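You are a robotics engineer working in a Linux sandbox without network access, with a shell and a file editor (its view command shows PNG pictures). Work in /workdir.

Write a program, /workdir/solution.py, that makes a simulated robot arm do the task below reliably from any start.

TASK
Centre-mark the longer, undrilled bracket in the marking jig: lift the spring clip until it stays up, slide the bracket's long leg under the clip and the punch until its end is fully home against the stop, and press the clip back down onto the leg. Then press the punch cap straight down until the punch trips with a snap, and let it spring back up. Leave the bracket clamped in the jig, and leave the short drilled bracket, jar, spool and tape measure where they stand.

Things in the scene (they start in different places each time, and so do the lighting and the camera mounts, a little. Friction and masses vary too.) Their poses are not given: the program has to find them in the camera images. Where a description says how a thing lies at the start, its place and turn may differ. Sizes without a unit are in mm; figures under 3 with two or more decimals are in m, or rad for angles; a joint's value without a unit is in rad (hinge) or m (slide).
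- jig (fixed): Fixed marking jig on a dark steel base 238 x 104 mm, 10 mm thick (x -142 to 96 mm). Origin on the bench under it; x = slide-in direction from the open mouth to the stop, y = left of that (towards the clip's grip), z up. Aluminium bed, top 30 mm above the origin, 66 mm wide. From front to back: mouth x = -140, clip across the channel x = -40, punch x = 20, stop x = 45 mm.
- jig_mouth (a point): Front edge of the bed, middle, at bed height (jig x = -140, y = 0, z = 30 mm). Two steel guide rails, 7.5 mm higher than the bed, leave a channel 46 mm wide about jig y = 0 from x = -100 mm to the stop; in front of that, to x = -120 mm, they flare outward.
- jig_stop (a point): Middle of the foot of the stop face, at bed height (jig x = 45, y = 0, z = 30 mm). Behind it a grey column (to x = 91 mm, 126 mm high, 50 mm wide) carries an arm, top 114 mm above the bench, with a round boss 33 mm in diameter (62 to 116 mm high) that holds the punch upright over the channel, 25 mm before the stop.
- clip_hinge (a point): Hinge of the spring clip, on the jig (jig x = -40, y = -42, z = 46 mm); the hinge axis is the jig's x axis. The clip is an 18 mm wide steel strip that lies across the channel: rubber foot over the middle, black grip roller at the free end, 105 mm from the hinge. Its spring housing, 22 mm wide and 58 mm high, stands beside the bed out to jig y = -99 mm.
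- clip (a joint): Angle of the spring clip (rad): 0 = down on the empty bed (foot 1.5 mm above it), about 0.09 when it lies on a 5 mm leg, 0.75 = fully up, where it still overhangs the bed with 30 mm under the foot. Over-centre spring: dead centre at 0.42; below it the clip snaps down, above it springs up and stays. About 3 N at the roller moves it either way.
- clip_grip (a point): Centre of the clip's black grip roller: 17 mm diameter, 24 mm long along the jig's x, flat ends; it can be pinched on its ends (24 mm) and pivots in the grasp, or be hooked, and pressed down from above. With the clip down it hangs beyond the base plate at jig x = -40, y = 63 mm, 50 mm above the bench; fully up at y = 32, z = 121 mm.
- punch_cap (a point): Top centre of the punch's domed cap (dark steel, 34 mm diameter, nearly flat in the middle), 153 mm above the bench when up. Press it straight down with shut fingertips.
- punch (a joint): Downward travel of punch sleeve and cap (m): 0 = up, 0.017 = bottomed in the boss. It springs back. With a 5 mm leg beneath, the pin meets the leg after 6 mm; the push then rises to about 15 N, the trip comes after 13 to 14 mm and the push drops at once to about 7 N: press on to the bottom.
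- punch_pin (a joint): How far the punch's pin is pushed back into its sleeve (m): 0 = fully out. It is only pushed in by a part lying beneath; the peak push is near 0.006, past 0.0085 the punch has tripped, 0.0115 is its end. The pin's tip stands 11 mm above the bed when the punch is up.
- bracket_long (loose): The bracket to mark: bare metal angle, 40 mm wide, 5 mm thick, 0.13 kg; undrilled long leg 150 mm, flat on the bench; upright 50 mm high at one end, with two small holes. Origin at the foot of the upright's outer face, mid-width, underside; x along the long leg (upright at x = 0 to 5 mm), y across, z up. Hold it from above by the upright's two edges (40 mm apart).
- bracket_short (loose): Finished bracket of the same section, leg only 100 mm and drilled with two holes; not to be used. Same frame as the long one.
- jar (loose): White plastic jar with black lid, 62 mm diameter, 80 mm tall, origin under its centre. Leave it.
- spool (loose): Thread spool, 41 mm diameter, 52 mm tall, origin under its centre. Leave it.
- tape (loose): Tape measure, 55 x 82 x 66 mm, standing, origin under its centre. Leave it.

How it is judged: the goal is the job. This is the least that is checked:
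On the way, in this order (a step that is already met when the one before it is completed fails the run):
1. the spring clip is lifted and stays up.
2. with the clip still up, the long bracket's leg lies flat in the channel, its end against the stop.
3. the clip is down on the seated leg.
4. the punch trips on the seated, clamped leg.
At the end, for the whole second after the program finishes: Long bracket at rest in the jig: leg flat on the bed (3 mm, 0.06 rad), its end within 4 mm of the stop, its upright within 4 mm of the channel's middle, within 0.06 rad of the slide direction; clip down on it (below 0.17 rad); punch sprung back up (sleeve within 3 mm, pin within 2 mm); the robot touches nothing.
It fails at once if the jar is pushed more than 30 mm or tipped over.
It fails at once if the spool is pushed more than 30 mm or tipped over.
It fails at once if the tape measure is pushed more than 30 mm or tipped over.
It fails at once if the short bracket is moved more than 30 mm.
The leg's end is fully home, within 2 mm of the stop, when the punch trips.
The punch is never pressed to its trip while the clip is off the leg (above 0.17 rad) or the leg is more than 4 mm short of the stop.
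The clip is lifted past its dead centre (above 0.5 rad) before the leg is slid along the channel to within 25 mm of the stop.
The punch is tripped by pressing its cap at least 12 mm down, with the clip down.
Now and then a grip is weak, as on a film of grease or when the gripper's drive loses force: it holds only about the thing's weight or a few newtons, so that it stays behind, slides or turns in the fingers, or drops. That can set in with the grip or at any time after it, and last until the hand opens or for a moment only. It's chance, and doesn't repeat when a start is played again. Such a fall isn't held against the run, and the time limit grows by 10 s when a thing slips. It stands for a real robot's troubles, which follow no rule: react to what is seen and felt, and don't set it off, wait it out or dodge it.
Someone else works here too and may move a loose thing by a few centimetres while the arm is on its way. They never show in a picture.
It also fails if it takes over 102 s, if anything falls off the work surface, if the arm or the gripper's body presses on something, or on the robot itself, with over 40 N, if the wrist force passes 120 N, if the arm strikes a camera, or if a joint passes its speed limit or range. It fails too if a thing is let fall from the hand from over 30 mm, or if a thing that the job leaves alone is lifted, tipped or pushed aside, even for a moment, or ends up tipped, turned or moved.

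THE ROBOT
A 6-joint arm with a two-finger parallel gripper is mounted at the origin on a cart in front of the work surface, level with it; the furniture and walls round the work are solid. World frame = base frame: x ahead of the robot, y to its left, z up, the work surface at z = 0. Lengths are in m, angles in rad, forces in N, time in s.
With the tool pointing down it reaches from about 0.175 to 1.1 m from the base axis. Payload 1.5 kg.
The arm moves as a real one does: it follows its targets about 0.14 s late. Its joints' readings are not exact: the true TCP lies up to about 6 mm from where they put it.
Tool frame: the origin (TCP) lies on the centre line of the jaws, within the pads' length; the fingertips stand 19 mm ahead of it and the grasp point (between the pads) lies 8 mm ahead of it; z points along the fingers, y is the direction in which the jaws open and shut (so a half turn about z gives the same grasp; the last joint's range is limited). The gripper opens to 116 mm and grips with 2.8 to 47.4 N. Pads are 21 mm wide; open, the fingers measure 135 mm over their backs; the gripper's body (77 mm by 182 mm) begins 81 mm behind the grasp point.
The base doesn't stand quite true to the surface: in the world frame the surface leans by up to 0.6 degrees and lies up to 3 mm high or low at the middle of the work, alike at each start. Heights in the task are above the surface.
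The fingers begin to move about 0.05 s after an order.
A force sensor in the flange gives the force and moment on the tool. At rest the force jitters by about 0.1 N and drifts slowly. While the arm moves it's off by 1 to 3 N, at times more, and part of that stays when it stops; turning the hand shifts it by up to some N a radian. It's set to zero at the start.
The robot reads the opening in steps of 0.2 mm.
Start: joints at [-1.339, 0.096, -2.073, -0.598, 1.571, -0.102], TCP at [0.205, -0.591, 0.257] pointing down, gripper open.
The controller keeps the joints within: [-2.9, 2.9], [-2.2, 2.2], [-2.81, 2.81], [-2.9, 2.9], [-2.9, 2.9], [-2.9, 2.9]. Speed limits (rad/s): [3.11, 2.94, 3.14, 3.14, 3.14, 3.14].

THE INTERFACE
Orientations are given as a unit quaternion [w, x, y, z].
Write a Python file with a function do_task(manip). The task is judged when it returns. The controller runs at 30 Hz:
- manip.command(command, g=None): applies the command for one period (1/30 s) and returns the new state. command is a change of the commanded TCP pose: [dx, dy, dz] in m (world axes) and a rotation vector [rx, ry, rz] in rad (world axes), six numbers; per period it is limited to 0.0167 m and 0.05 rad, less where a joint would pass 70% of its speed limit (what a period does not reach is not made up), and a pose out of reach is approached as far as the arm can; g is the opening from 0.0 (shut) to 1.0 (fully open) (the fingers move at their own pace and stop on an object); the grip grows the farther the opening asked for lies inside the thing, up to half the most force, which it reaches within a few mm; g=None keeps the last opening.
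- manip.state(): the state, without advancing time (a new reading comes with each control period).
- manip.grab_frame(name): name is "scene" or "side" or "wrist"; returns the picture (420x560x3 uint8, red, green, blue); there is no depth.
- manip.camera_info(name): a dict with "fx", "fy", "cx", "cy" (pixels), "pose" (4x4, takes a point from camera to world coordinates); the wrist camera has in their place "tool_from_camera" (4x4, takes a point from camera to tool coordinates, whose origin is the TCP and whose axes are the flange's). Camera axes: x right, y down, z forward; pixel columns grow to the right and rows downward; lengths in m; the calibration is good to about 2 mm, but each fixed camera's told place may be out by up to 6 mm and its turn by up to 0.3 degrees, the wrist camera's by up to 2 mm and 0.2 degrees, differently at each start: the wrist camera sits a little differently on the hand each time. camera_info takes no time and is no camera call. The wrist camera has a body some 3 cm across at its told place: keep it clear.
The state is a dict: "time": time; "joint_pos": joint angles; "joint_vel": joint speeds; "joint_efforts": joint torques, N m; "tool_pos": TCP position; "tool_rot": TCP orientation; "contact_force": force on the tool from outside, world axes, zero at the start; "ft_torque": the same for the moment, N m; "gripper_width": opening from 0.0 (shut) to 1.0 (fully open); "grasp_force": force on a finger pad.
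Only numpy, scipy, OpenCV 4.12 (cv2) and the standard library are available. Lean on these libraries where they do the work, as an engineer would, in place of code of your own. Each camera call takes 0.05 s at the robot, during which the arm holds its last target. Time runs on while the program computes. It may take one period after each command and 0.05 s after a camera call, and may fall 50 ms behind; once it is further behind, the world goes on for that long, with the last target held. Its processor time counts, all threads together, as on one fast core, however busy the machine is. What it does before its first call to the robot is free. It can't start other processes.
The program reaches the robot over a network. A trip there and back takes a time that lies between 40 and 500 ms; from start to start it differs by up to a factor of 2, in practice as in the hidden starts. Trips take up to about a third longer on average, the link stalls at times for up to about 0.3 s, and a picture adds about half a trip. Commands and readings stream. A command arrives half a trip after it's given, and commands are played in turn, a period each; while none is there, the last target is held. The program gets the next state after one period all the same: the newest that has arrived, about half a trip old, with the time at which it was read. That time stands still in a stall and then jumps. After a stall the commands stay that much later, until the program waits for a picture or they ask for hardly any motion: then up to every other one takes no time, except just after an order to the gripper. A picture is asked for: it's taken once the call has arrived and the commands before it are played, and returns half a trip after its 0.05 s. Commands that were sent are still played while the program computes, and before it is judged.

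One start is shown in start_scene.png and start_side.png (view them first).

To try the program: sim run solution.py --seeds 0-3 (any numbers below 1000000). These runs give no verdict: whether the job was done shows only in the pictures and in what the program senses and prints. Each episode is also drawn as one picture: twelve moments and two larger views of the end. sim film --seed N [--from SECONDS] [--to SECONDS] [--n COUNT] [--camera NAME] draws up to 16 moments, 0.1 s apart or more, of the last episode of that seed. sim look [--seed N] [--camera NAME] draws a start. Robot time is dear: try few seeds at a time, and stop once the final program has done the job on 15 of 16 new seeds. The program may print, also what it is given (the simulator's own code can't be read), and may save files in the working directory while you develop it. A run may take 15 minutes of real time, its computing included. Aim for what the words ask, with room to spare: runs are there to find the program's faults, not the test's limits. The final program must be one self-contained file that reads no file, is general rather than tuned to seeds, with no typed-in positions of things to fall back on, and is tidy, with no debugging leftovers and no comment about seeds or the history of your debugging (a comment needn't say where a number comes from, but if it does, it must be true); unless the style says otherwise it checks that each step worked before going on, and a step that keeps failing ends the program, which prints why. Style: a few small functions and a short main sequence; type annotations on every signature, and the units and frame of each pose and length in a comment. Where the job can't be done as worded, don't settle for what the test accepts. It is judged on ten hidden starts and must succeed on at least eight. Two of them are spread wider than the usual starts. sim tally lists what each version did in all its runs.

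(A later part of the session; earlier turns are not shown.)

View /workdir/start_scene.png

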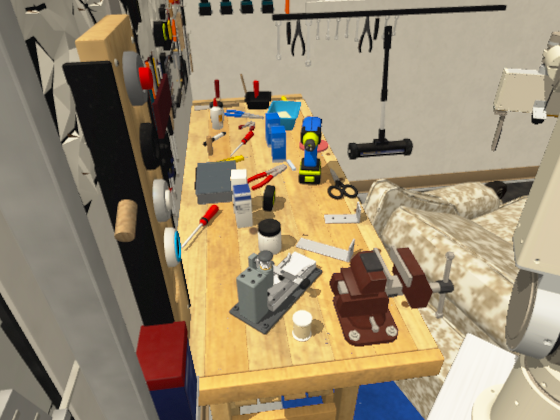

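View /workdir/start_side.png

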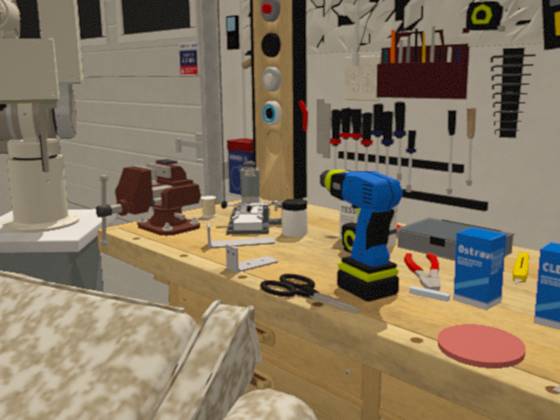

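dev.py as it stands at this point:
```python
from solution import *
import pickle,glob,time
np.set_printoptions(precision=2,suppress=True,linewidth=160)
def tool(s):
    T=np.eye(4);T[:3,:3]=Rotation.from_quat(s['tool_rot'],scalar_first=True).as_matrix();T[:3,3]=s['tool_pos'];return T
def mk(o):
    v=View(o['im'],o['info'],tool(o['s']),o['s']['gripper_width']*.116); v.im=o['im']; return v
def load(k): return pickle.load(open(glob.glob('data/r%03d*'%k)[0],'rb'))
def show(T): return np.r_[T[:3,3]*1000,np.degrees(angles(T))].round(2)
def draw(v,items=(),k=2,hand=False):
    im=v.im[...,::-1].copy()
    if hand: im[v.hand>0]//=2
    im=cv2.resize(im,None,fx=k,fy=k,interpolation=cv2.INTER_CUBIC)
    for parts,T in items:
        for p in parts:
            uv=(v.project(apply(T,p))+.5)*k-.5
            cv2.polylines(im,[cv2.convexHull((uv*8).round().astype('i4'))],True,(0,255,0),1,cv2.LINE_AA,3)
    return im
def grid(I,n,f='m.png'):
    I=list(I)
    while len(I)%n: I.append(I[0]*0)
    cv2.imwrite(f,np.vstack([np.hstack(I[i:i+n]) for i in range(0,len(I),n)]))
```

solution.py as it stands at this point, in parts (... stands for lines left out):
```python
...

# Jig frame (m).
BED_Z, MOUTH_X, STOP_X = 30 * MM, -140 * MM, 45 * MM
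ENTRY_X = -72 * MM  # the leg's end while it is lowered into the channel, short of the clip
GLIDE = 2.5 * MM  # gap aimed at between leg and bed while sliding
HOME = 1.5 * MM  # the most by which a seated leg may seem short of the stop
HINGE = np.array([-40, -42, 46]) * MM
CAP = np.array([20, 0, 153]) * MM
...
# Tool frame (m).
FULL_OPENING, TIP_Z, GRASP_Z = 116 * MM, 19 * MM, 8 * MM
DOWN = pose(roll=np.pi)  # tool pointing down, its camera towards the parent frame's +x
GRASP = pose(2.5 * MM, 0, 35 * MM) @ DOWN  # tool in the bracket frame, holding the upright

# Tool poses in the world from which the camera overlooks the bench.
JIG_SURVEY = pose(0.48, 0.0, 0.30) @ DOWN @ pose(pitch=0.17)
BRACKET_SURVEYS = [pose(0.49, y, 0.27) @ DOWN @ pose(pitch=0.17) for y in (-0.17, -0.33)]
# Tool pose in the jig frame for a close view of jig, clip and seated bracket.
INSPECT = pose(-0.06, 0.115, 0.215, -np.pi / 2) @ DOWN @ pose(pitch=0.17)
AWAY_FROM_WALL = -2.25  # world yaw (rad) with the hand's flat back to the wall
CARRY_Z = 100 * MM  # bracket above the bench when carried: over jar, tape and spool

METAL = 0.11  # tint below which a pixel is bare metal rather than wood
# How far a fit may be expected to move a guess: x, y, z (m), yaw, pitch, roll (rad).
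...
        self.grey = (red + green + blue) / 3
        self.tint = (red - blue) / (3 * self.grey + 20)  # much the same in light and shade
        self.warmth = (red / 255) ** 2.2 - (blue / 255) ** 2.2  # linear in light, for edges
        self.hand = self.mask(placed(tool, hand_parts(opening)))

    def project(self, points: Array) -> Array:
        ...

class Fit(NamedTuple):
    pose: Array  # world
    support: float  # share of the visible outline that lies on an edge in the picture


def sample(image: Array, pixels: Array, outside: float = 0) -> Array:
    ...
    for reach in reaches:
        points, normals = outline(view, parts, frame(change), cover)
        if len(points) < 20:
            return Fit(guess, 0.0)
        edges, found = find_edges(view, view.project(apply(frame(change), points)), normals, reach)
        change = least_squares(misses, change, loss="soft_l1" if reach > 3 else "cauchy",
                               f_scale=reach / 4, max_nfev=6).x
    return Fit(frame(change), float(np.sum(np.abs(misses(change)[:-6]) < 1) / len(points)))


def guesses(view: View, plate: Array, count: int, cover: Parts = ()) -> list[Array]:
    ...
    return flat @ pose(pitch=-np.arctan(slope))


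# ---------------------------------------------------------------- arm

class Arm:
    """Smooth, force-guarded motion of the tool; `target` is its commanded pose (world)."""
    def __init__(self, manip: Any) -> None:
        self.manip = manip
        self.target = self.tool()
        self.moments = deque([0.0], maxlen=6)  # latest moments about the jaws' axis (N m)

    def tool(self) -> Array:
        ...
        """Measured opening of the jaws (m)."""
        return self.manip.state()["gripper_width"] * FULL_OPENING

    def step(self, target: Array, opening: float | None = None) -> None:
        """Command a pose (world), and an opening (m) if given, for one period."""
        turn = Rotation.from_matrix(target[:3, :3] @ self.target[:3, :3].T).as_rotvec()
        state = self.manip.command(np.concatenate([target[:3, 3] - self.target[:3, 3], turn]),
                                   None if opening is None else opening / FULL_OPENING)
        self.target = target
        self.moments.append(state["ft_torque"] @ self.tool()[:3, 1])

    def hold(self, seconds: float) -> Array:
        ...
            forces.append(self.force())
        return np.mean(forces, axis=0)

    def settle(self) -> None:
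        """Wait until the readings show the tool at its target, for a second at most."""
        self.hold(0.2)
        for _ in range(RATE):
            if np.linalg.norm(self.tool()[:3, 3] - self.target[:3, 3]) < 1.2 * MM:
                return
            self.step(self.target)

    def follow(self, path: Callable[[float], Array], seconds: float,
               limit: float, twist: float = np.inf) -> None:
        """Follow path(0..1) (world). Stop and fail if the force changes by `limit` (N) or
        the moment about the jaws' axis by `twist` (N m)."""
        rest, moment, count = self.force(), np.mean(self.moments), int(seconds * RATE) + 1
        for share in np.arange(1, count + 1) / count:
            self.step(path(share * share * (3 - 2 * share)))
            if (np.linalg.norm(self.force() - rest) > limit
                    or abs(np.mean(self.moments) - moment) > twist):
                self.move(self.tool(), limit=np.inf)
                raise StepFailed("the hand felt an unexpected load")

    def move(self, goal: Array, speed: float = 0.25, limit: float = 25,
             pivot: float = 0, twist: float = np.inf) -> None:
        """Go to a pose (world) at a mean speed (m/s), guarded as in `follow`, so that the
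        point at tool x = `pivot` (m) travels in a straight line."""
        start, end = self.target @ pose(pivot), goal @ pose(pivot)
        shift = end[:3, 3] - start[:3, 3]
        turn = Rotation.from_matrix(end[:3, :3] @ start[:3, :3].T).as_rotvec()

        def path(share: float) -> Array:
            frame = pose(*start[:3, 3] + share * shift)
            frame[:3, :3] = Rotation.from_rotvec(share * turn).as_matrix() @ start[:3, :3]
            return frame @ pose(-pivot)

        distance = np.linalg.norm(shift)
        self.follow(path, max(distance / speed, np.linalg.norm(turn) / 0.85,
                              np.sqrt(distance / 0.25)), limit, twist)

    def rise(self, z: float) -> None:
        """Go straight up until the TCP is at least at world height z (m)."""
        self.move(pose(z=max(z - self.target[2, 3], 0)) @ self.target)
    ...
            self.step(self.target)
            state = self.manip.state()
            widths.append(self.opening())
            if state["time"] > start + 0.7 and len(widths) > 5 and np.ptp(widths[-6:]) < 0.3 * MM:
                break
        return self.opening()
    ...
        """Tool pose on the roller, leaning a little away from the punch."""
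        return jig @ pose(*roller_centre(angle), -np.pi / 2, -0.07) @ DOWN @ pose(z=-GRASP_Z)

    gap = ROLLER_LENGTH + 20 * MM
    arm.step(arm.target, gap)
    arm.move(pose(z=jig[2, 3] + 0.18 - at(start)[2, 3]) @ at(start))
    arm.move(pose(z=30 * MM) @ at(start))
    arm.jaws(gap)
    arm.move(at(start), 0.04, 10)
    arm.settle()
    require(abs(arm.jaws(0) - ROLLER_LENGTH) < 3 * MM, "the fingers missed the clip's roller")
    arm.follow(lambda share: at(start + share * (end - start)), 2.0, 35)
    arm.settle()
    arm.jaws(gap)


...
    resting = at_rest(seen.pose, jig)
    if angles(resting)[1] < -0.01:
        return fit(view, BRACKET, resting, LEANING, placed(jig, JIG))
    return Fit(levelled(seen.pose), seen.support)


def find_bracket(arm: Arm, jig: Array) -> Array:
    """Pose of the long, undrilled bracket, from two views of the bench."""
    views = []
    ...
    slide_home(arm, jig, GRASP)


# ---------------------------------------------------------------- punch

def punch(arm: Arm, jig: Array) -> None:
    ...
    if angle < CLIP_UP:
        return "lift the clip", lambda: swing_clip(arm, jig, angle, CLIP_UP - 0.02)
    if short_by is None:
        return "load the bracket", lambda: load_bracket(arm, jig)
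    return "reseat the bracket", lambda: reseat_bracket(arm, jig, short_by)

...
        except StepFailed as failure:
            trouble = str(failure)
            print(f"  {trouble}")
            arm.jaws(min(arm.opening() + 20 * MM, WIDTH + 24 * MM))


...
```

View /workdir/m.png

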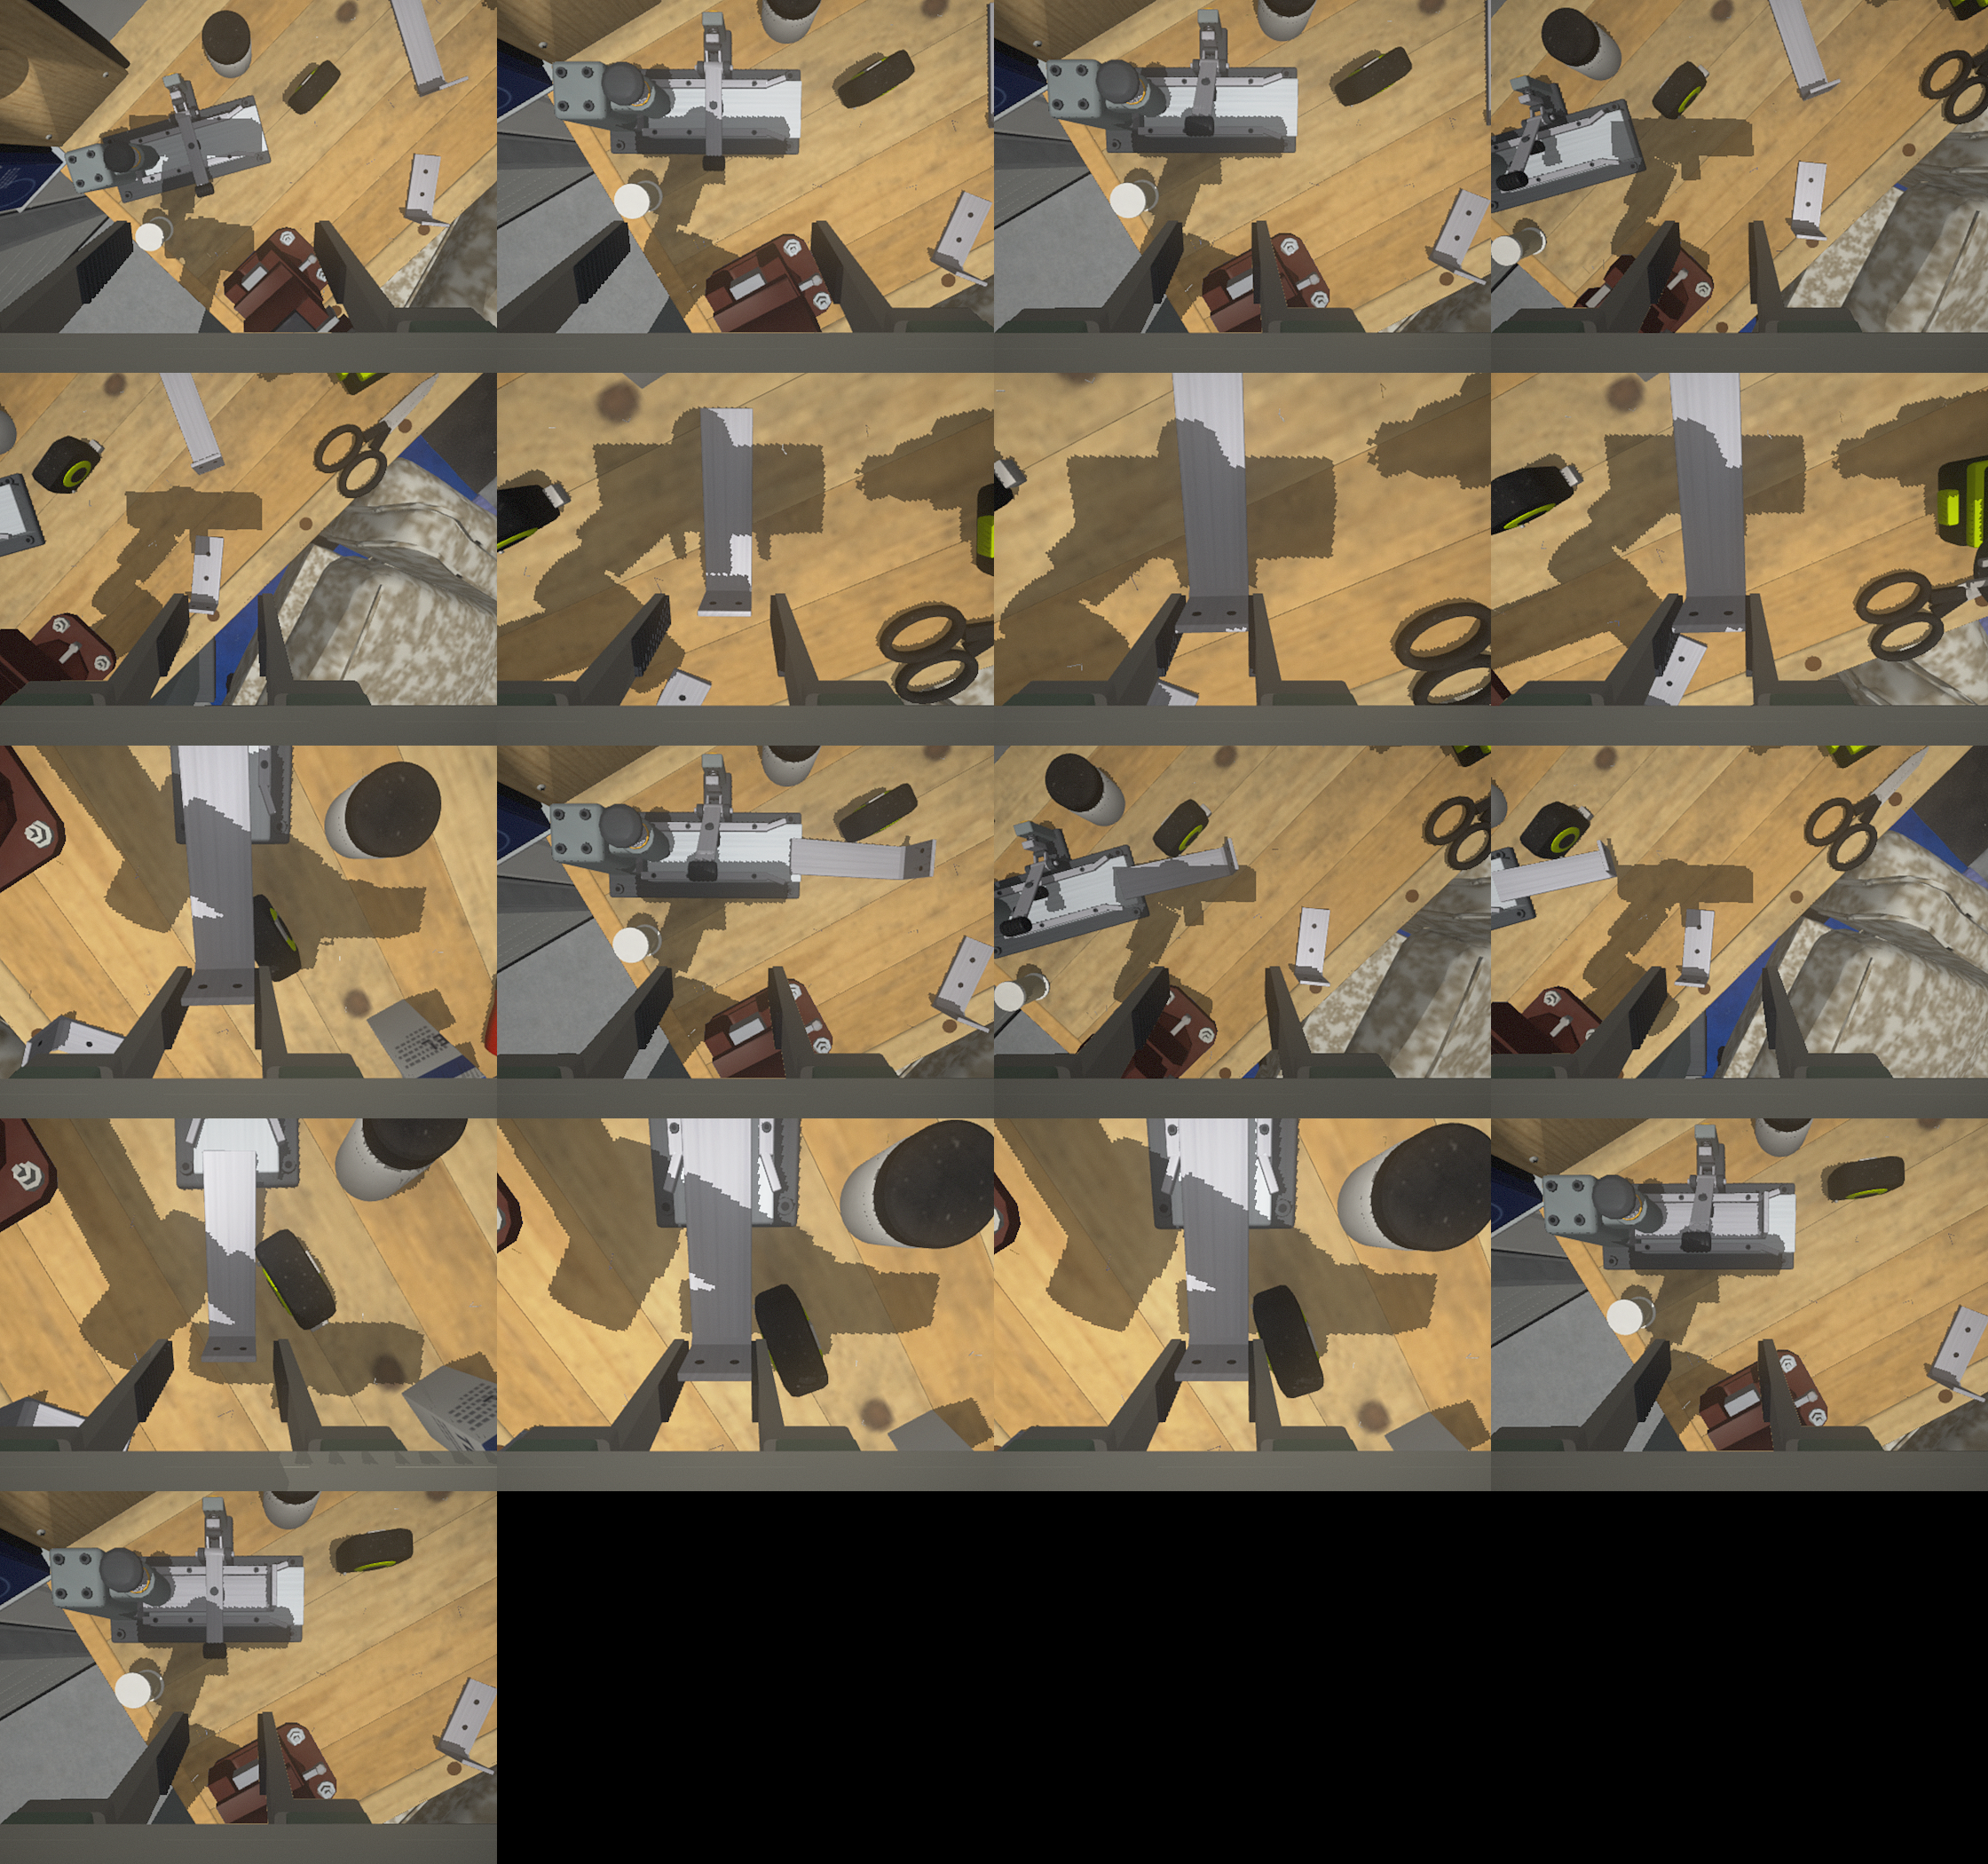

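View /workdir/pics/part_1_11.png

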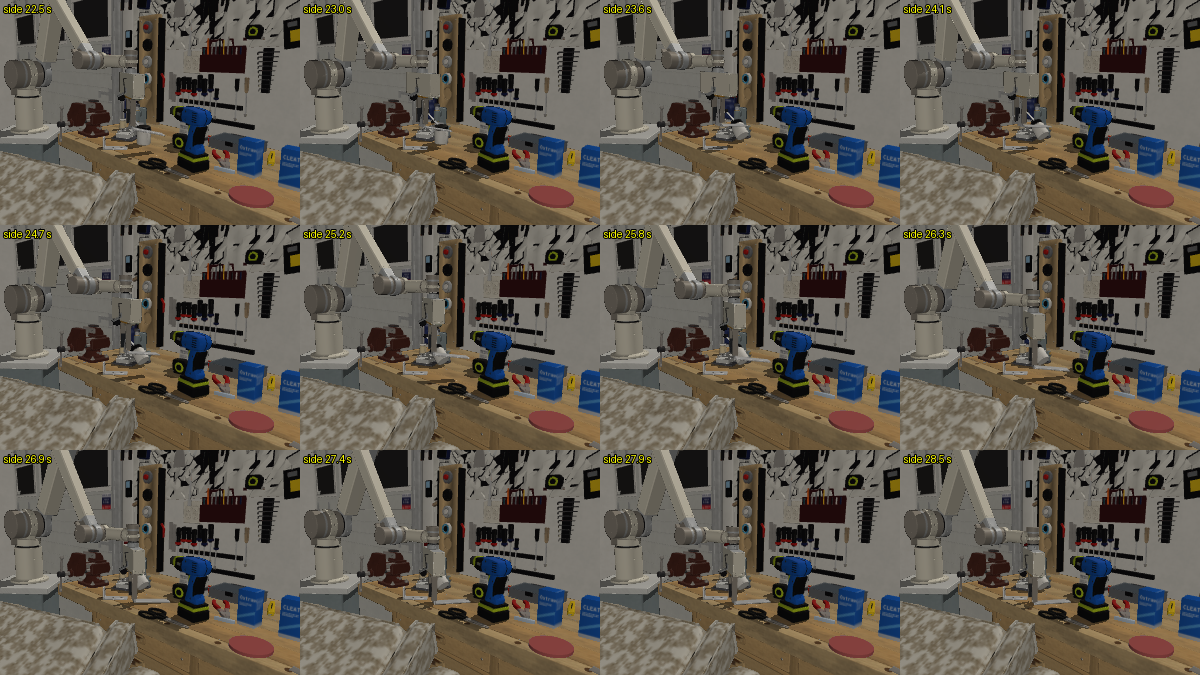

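```bash
cd /workdir; cp solution.py v2.py; python3 - <<'E'
s=open('solution.py').read()
def rep(a,b):
    global s
    assert s.count(a)==1,a
    s=s.replace(a,b)
def between(a,b,new):
    global s
    i=s.index(a);j=s.index(b,i); s=s[:i]+new+s[j:]
rep('''ENTRY_X = -72 * MM  # the leg's end while it is lowered into the channel, short of the clip
''','')
rep('''HOME = 1.5''','''# The leg goes in end first with its upright held high, clear of whatever stands before the
# jig. Each stage is the x of the leg's end, its height over the bed, and its slope (rad).
OVERHEAD = (-75 * MM, 80 * MM, 0.0)
DIPPED = (-64 * MM, 18 * MM, 0.38)
UNDER_CLIP = (-2 * MM, 3.5 * MM, 0.30)
LAID_FLAT = (12 * MM, GLIDE, 0.0)
NEAR_STOP = (STOP_X - 5 * MM, GLIDE, 0.0)
HOME = 1.5''')
rep("CARRY_Z = 100 * MM  # bracket above the bench when carried: over jar, tape and spool\n","CARRY_Z = BED_Z + OVERHEAD[1]  # carried bracket over the bench (m): above jar, tape and spool\n")
rep('''holding the upright
''','''holding the upright
ROUND_UPRIGHT, ROUND_ROLLER = WIDTH + 16 * MM, ROLLER_LENGTH + 20 * MM  # open jaws
FIRM = 18  # least force (N) on a pad in a sound grip
''')
rep("pose(0.49, y, 0.27) @ DOWN @ pose(pitch=0.17) for y in (-0.17, -0.33)","pose(0.51, y, 0.30) @ DOWN @ pose(pitch=0.17) for y in (-0.15, -0.35)")
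rep('''        self.hand = self.mask''','''        self.wood = (self.tint > 0.13) & (red - blue > 28) & (green > 0.68 * red) & (green < red + 5)
        self.hand = self.mask''')
rep('''    support: float  # share of the visible outline that lies on an edge in the picture
''','''    hits: int  # points of the visible outline that lie on an edge in the picture
    support: float  # their share of the visible outline
    agreement: float  # their share of the outline that has wood behind it
''')
rep("return Fit(guess, 0.0)","return Fit(guess, 0, 0.0, 0.0)")
rep('''    return Fit(frame(change), float(np.sum(np.abs(misses(change)[:-6]) < 1) / len(points)))
''','''    pixels = view.project(apply(frame(change), points))
    hit = found & (np.abs(((pixels - edges) * normals).sum(axis=1)) < 1)
    on_wood = sample(view.wood.astype(np.uint8), pixels + 3 * normals) > 0
    return Fit(frame(change), hit.sum(), hit.mean(), hit.sum() / max((hit | on_wood).sum(), 1))
''')
rep('''# ---------------------------------------------------------------- arm
''','''# ---------------------------------------------------------------- route

class Ground:
    """Map of how far (m) each spot of the bench is from anything that is not bare wood."""

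    CELL, REACH = 4 * MM, 0.5  # m

    def __init__(self, views: Sequence[View], jig: Array, bracket: Array) -> None:
        self.corner = apply(jig, np.array([MOUTH_X, 0, 0]))[:2] - self.REACH
        steps = np.arange(0, 2 * self.REACH, self.CELL)
        x, y = np.meshgrid(self.corner[0] + steps, self.corner[1] + steps)
        spots = np.dstack([x, y, np.full_like(x, jig[2, 3])])
        bare = np.max([sample(v.wood & (1 - v.hand), v.project(spots)) for v in views], axis=0)
        for harmless in (apply(jig, box((-160, -30), (-60, 60), (0,))),
                         apply(bracket, box((-8, 158), (-28, 28), (0,)))):
            cv2.fillConvexPoly(bare, cv2.convexHull(self.cells(harmless).astype(np.int32)), 1)
        bare = cv2.medianBlur(bare, 3)
        self.distance = self.CELL * (cv2.distanceTransform(bare, cv2.DIST_L2, 3)
                                     - cv2.distanceTransform(1 - bare, cv2.DIST_L2, 3))
        self.jig = jig

    def cells(self, points: Array) -> Array:
        """Map cells under world points (m)."""
        return (points[..., :2] - self.corner) / self.CELL

    def route(self, start: Array, end: Array) -> tuple[Callable[[float], Array], float]:
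        """Level bracket poses from start to end, bowed so that a leg that droops or drops
        on the way would meet as little as can be; and the time (s) to take for it."""
        first = np.append(start[:3, 3], angles(start)[0])  # x, y, z, yaw
        span = np.append(end[:3, 3] - start[:3, 3], angles(relative(start, end))[0])
        shifts = np.linspace(-90, 90, 13) * MM
        bows = np.array(list(itertools.product(shifts, shifts, [0], np.linspace(-0.75, 0.75, 7))))
        share = np.linspace(0, 1, 25)[:, None]
        paths = first + share * span + np.sin(np.pi * share) * bows[:, None]
        yaw = paths[..., 3]
        heading = np.dstack([np.cos(yaw), np.sin(yaw), 0 * yaw])
        spine = paths[..., None, :3] + np.linspace(0, LEG, 7)[:, None] * heading[:, :, None]
        clearance = sample(self.distance, self.cells(spine)).min(axis=2) - WIDTH / 2
        risk = np.exp(-np.maximum(clearance, -40 * MM) / (20 * MM)).mean(axis=1)
        seconds = np.maximum(np.linalg.norm(np.diff(paths[..., :3], axis=1), axis=2) / 0.15,
                             np.abs(np.diff(yaw)) / 0.8).sum(axis=1) + 0.3
        ahead = apply(np.linalg.inv(self.jig), spine)[..., 0].max(axis=2)  # towards the clip
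        allowed = ahead.max(axis=1) < ahead[0, [0, -1]].max() + MM
        best = np.argmin(np.where(allowed, (risk + 0.3) * seconds, np.inf))
        return (lambda s: pose(*first + s * span + np.sin(np.pi * s) * bows[best])), seconds[best]


# ---------------------------------------------------------------- arm
''')
between('    def settle','    def rise','''    def settle(self) -> None:
        """Wait until the readings show the arm at rest, for a second at most."""
        self.hold(0.3)
        for _ in range(round(0.7 * RATE)):
            if np.abs(self.manip.state()["joint_vel"]).max() < 0.012:
                return
            self.step(self.target)

    def follow(self, path: Callable[[float], Array], seconds: float, limit: float,
               alarm: Alarm | None = None) -> None:
        """Follow path(0..1) (world); stop and fail on the alarm or if the force changes
        by `limit` (N)."""
        rest, count = self.force(), int(seconds * RATE) + 1
        for share in np.arange(1, count + 1) / count:
            self.step(path(share * share * (3 - 2 * share)))
            knocked = np.linalg.norm(self.force() - rest) > limit
            if knocked or (alarm and alarm()):
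                self.move(self.tool(), limit=np.inf)
                raise StepFailed("the hand met resistance" if knocked else "the grip gave way")

    def move(self, goal: Array, speed: float = 0.25, limit: float = 25,
             pivot: Array = np.eye(4), alarm: Alarm | None = None) -> None:
        """Go to a pose (world) at a mean speed (m/s), guarded as in `follow`, so that the
        origin of `pivot` (tool frame) travels in a straight line."""
        start, end = self.target @ pivot, goal @ pivot
        shift = end[:3, 3] - start[:3, 3]
        turn = Rotation.from_matrix(end[:3, :3] @ start[:3, :3].T).as_rotvec()

        def path(share: float) -> Array:
            frame = pose(*start[:3, 3] + share * shift)
            frame[:3, :3] = Rotation.from_rotvec(share * turn).as_matrix() @ start[:3, :3]
            return frame @ np.linalg.inv(pivot)

        distance = max(np.linalg.norm(shift), np.linalg.norm((goal - self.target)[:3, 3]))
        self.follow(path, max(distance / speed, np.linalg.norm(turn) / 0.85,
                              np.sqrt(distance / 0.25)), limit, alarm)

''')
rep('''        turn = Rotation.from_matrix(target[:3, :3] @ self.target[:3, :3].T).as_rotvec()
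        state = self.manip.command(np.concatenate([target[:3, 3] - self.target[:3, 3], turn]),
                                   None if opening is None else opening / FULL_OPENING)
        self.target = target
''','''        shift = target[:3, 3] - self.sent[:3, 3]
        turn = Rotation.from_matrix(target[:3, :3] @ self.sent[:3, :3].T).as_rotvec()
        share = 1 / max(1, np.linalg.norm(shift) / 0.016, np.linalg.norm(turn) / 0.048)
        state = self.manip.command(share * np.concatenate([shift, turn]),
                                   None if opening is None else opening / FULL_OPENING)
        self.sent[:3, 3] += share * shift
        self.sent[:3, :3] = Rotation.from_rotvec(share * turn).as_matrix() @ self.sent[:3, :3]
        self.target = target
''')
rep('''        self.moments = deque''','''        self.sent = self.tool()  # the target as far as the controller's limits let it be sent
        self.moments = deque''')
rep('''    def step(self''','''    def grip_force(self) -> float:
        """Force on a pad (N)."""
        return self.manip.state()["grasp_force"]

    def step(self''')
rep("MM = 1e-3\n","Alarm = Callable[[], bool]  # asked in every control period; true stops the motion\nMM = 1e-3\n")
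rep("start + 0.7 and len(widths) > 5","start + 0.5 and len(widths) > 5")
rep('''    gap = ROLLER_LENGTH + 20 * MM
    arm.step(arm.target, gap)''','''    arm.step(arm.target, ROUND_ROLLER)''')
rep('''    arm.jaws(gap)
    arm.move(at(start)''','''    arm.jaws(ROUND_ROLLER)
    arm.move(at(start)''')
rep('''    arm.settle()
    arm.jaws(gap)''','''    arm.settle()
    arm.jaws(ROUND_ROLLER)''')
rep("return Fit(levelled(seen.pose), seen.support)","return seen._replace(pose=levelled(seen.pose))")
between('def find_bracket','# ---------------------------------------------------------------- punch','''def find_bracket(views: Sequence[View], jig: Array) -> Array:
    """Pose of the long, undrilled bracket: the guess whose outline most edges bear out."""
    found = []
    for view in views[-2:]:
        for guess in guesses(view, BRACKET[0], 2, placed(jig, JIG + JIG_FITTINGS)):
            seen = fit_bracket(view, guess, jig)
            if seen.support > 0.6 and seen.hits > 30 and not is_drilled(view, seen.pose):
                others = [fit_bracket(v, seen.pose, jig) for v in views if v is not view]
                if not any(f.support > 0.6 and is_drilled(v, seen.pose)
                           for f, v in zip(others, [v for v in views if v is not view])):
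                    found.append(seen._replace(hits=seen.hits + sum(f.hits for f in others)))
    print("found", [(int(f.hits), round(float(f.support), 2)) for f in found])
    require(bool(found), "the long bracket is not in sight")
    return max(found, key=lambda f: f.hits).pose


def approach(arm: Arm, bracket: Array, jig: Array) -> Array:
    """Bring the open hand over the upright and look again, in case the bracket was moved."""
    above = bracket @ pose(15 * MM, 0, 55 * MM) @ GRASP
    arm.step(arm.target, ROUND_UPRIGHT)
    if arm.target[2, 3] > above[2, 3] + 0.1:
        arm.move(pose(z=0.09) @ above)
    arm.move(above)
    view = arm.look()
    seen = fit_bracket(view, bracket, jig)
    print("close", seen.support, seen.agreement, seen.pose[:3, 3] / MM, np.degrees(angles(seen.pose)))
    require(seen.support > 0.5 and seen.agreement > 0.8 and not is_drilled(view, seen.pose),
            "the bracket is no longer where it was")
    return seen.pose


def grip(arm: Arm, bracket: Array) -> None:
    """Take the bracket by the edges of its upright, from just above it."""
    arm.move(bracket @ pose(z=42 * MM) @ GRASP)
    arm.move(bracket @ GRASP, 0.04, 8)
    arm.settle()
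    arm.jaws(0)
    require(holding(arm), "the fingers missed the upright")


def holding(arm: Arm) -> bool:
    """Whether the upright is between the fingers."""
    return abs(arm.opening() - WIDTH) < 3 * MM


def held_bracket(arm: Arm, view: View, jig: Array) -> Array:
    """Pose of the bracket in the hand (tool frame); fails if it is not held as it should be."""
    require(holding(arm), "the bracket slid out of the fingers")
    require(arm.grip_force() > FIRM, "the grip is weak")
    expected = view.tool @ np.linalg.inv(GRASP)
    seen = fit(view, BRACKET, expected, IN_HAND, placed(jig, JIG), (6, 3, 2))
    slip = relative(expected, seen.pose)
    print("held", round(seen.support, 2), round(seen.agreement, 2), (slip[:3, 3] / MM).round(1), np.degrees(angles(slip)).round(2))
    require(seen.support > 0.3 and seen.agreement > 0.75 and np.abs(slip[:3, 3]).max() < 6 * MM
            and np.abs(angles(slip)).max() < 0.06, "the bracket slipped in the fingers")
    return relative(view.tool, seen.pose)


def in_channel(end_x: float, gap: float, slope: float = 0) -> Array:
    """Bracket pose (jig frame) with the leg's end at x = `end_x` and `gap` over the bed (m),
    the leg sloping down to it (rad)."""
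    return pose(end_x, 0, BED_Z + gap, pitch=slope) @ pose(-LEG)


def raised(bracket: Array, jig: Array) -> Array:
    """The level pose at carrying height that has the leg's end straight above where it is."""
    x, y, _ = (bracket @ pose(LEG))[:3, 3]
    return pose(x, y, jig[2, 3] + CARRY_Z, angles(bracket)[0]) @ pose(-LEG)


def lift(arm: Arm, bracket: Array, jig: Array) -> None:
    """Lift the gripped bracket from its pose, a little at first, and see that it comes along."""
    require(arm.grip_force() > FIRM, "the grip is weak")
    for goal in (pose(z=20 * MM) @ bracket, raised(bracket, jig)):
        arm.move(goal @ GRASP, 0.12, pivot=LEG_END)
        held_bracket(arm, arm.look(), jig)


def carry(arm: Arm, ground: Ground, goal: Array, alarm: Alarm | None = None) -> None:
    """Carry the bracket to a level pose by the safest route."""
    path, seconds = ground.route(arm.target @ np.linalg.inv(GRASP), goal)
    arm.follow(lambda share: path(share) @ GRASP, seconds, 15, alarm)


def carry_to_jig(arm: Arm, ground: Ground, jig: Array) -> None:
    """Carry the bracket over the channel, stopping to look if it feels as if it slipped."""
    for _ in range(MAX_TRIES):
        moment = np.mean(arm.moments)  # the level leg's weight gives about 0.08 N m
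        try:
            return carry(arm, ground, jig @ in_channel(*OVERHEAD),
                         lambda: arm.grip_force() < FIRM or abs(np.mean(arm.moments) - moment) > 0.06)
        except StepFailed as e:
            print("alarm", e)
            held_bracket(arm, arm.look(), jig)
    raise StepFailed("the bracket does not ride steadily in the hand")


def sight_channel(arm: Arm, jig: Array) -> tuple[Array, Array]:
    """The jig's pose, and the tool's pose in the bracket frame, both from one picture."""
    view = arm.look()
    held = held_bracket(arm, view, jig)
    seen = fit_jig(view, jig, NEARBY, placed(view.tool @ held, BRACKET))
    print("jig", round(seen.support, 2), relative(jig, seen.pose)[:3, 3] / MM)
    require(seen.support > 0.4, "the jig's mouth is not recognised")
    yaw, pitch, _ = angles(DOWN @ held)
    pitch *= abs(pitch) > 0.02  # any less is within the error of the fit
    return levelled(seen.pose), np.linalg.inv(pose(*(DOWN @ held)[:3, 3], yaw, pitch)) @ DOWN


def lay_in_channel(arm: Arm, jig: Array) -> tuple[Array, Array]:
    """Dip the leg's end, pass it under the clip and lay the leg between the rails.
    Returns the last result of `sight_channel`."""
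    jig, grasp = sight_channel(arm, jig)
    arm.move(jig @ in_channel(*DIPPED) @ grasp, 0.07, 10, LEG_END)
    jig, grasp = sight_channel(arm, jig)
    for stage in (UNDER_CLIP, LAID_FLAT):
        arm.move(jig @ in_channel(*stage) @ grasp, 0.04, 10, LEG_END, lambda: not holding(arm))
    return jig, grasp


def slide_home(arm: Arm, jig: Array, grasp: Array) -> None:
    """Slide the leg along the channel, set it on the bed and push it against the stop.
    `grasp` is the tool's pose in the bracket frame."""
    arm.move(jig @ in_channel(*NEAR_STOP) @ grasp, 0.03, 10, alarm=lambda: not holding(arm))
    require(arm.feel(-jig[:3, 2], 7 * MM, 4 * MM, 3), "the leg does not touch the bed")
    print("bed", relative(jig, arm.tool() @ np.linalg.inv(grasp))[:3, 3] / MM)
    arm.move(pose(z=0.5 * MM) @ arm.target)
    require(arm.feel(jig[:3, 0], 11 * MM, 5 * MM, 6), "the leg does not reach the stop")
    print("stop", relative(jig, arm.tool() @ np.linalg.inv(grasp))[:3, 3] / MM)
    arm.hold(0.2)
    arm.jaws(ROUND_UPRIGHT)


def put_down(arm: Arm, ground: Ground, origin: Array, jig: Array) -> bool:
    """Set a badly held bracket on the bed if it is far enough in to stay there, or else
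    back at the pose `origin`; tells whether it went back."""
    bracket = arm.target @ np.linalg.inv(GRASP)
    end_x, end_y, _ = relative(jig, bracket @ pose(LEG))[:3, 3]
    on_bed = end_x > UNDER_CLIP[0] - 15 * MM and abs(end_y) < 10 * MM
    if not on_bed and bracket[2, 3] > origin[2, 3] + 40 * MM:
        if end_x > DIPPED[0] and abs(end_y) < 10 * MM:
            arm.move(jig @ in_channel(*DIPPED) @ GRASP, 0.05, pivot=LEG_END)
        arm.move(raised(arm.target @ np.linalg.inv(GRASP), jig) @ GRASP, 0.1, pivot=LEG_END)
        carry(arm, ground, raised(origin, jig))
    goal = jig @ in_channel(end_x, 0) if on_bed else origin
    arm.move(pose(z=2 * MM) @ goal @ GRASP, 0.07, 20, LEG_END)
    arm.settle()
    arm.jaws(ROUND_UPRIGHT)
    return not on_bed


def load_bracket(arm: Arm, view: View, jig: Array) -> None:
    """Fetch the long bracket and seat it in the jig; `view` is a fresh picture of the jig."""
    views = [view]
    for survey in BRACKET_SURVEYS:
        arm.move(survey, 0.3)
        views.append(arm.look())
    bracket = find_bracket(views, jig)
    ground = Ground(views, jig, bracket)
    for _ in range(MAX_TRIES):
        bracket = approach(arm, bracket, jig)
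        grip(arm, bracket)
        try:
            lift(arm, bracket, jig)
            carry_to_jig(arm, ground, jig)
            return slide_home(arm, *lay_in_channel(arm, jig))
        except StepFailed as failure:
            if not (holding(arm) and put_down(arm, ground, bracket, jig)):
                raise
            print(f"  {failure}: gripping it anew")
    raise StepFailed("the bracket keeps slipping")


def reseat_bracket(arm: Arm, jig: Array, short_by: float) -> None:
    """Take a bracket that lies `short_by` (m) from the stop and slide it home."""
    bracket = jig @ in_channel(STOP_X - short_by, 0)
    arm.step(arm.target, ROUND_UPRIGHT)
    arm.move(bracket @ pose(z=0.15) @ GRASP)
    grip(arm, bracket)
    arm.move(pose(z=GLIDE) @ arm.target)
    slide_home(arm, jig, GRASP)


''')
rep("ROUND_UPRIGHT, ROUND_ROLLER =","LEG_END = np.linalg.inv(GRASP) @ pose(LEG)  # the held leg's end in the tool frame\nROUND_UPRIGHT, ROUND_ROLLER =")
rep("load_bracket(arm, jig)","load_bracket(arm, view, jig)")
rep("arm.jaws(min(arm.opening() + 20 * MM, WIDTH + 24 * MM))","arm.jaws(ROUND_UPRIGHT)")
open('solution.py','w').write(s)
E
cat > t9.py <<'E'
from dev import *
import sys
I=[]
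for k in map(int,sys.argv[1:]):
    fr,log=load(k);V=[mk(f) for f in fr]
    J=max([fit_jig(V[0],g) for g in guesses(V[0],JIG[0],1)],key=lambda f:f.support+V[0].mean(V[0].tint<METAL,apply(f.pose,HOUSING))).pose
    i=[n for n,f in enumerate(fr) if 'load' in f['who'] or 'find_br' in f['who']][0]
    J=levelled(fit_jig(V[i-1],J).pose); t=time.process_time()
    B=find_bracket(V[i-1:i+2],J); t1=time.process_time();g=Ground(V[i-1:i+2],J,B)
    p,T=g.route(raised(B,J),J@in_channel(*OVERHEAD)); print(k,show(B),T,t1-t,time.process_time()-t1)
    im=cv2.cvtColor(cv2.resize(np.clip(g.distance*2000+110*(g.distance>0)+20,0,255).astype('u1'),None,fx=4,fy=4),cv2.COLOR_GRAY2BGR)
    for s in np.linspace(0,1,9): cv2.polylines(im,[cv2.convexHull((g.cells(apply(p(s),BRACKET[0]))*4).astype('i4'))],True,(255*s,0,255-255*s),1)
    I.append(im[150:700,250:800][::-1])
grid(I,4)
E
OMP_NUM_THREADS=1 python3 t9.py 1 2 3 4 5 6 7 8 9
```

View /workdir/m.png

```text
found [(338, 0.97), (277, 0.8), (340, 1.0), (274, 0.83)]
1 [ 491.54 -293.34    7.68    4.78    0.      0.  ] 2.5879482746471734 2.0206147100000003 0.04155291100000014
found [(239, 0.92), (155, 0.82), (234, 1.0)]
2 [ 504.9  -254.66    8.5   -13.33    0.      0.  ] 2.6375650358337284 1.4565501700000008 0.03683443199999914
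found [(281, 1.0), (197, 0.88), (281, 0.98), (197, 0.85)]
3 [ 616.34 -287.59    5.28   32.9     0.      0.  ] 1.4177980090023394 1.7840862800000004 0.0369579489999996
found [(297, 0.98), (221, 0.91), (298, 0.9), (220, 0.86)]
4 [ 595.71 -324.48   25.45   -0.35    0.      0.  ] 1.9881105263835872 1.3914133320000008 0.03857684299999953
found [(252, 0.97), (292, 1.0), (252, 0.87)]
5 [ 413.32 -204.43   -5.46   31.04    0.      0.  ] 1.3163118918840568 1.315039237999999 0.038744124000000824
found [(358, 0.98), (213, 0.7), (358, 0.99), (256, 0.77)]
6 [ 557.61 -367.21    9.28   19.92    0.      0.  ] 1.8021608171018177 1.3911276840000006 0.03808910699999757
found [(279, 0.98), (185, 0.71), (279, 0.99), (185, 0.74)]
7 [ 562.9  -360.16    3.69   18.23    0.      0.  ] 1.4174855385125633 1.4065214260000012 0.0390700159999966
found [(361, 0.99), (255, 0.73), (361, 0.99)]
8 [ 511.32 -184.04    9.33   -8.35    0.      0.  ] 2.156716064744501 1.3114717380000016 0.038238112999998464
found [(275, 1.0), (222, 0.97), (275, 0.99), (222, 0.96)]
9 [ 631.75 -291.27    6.21   20.34    0.      0.  ] 2.539376251517261 1.4762208930000007 0.0384840639999986
```

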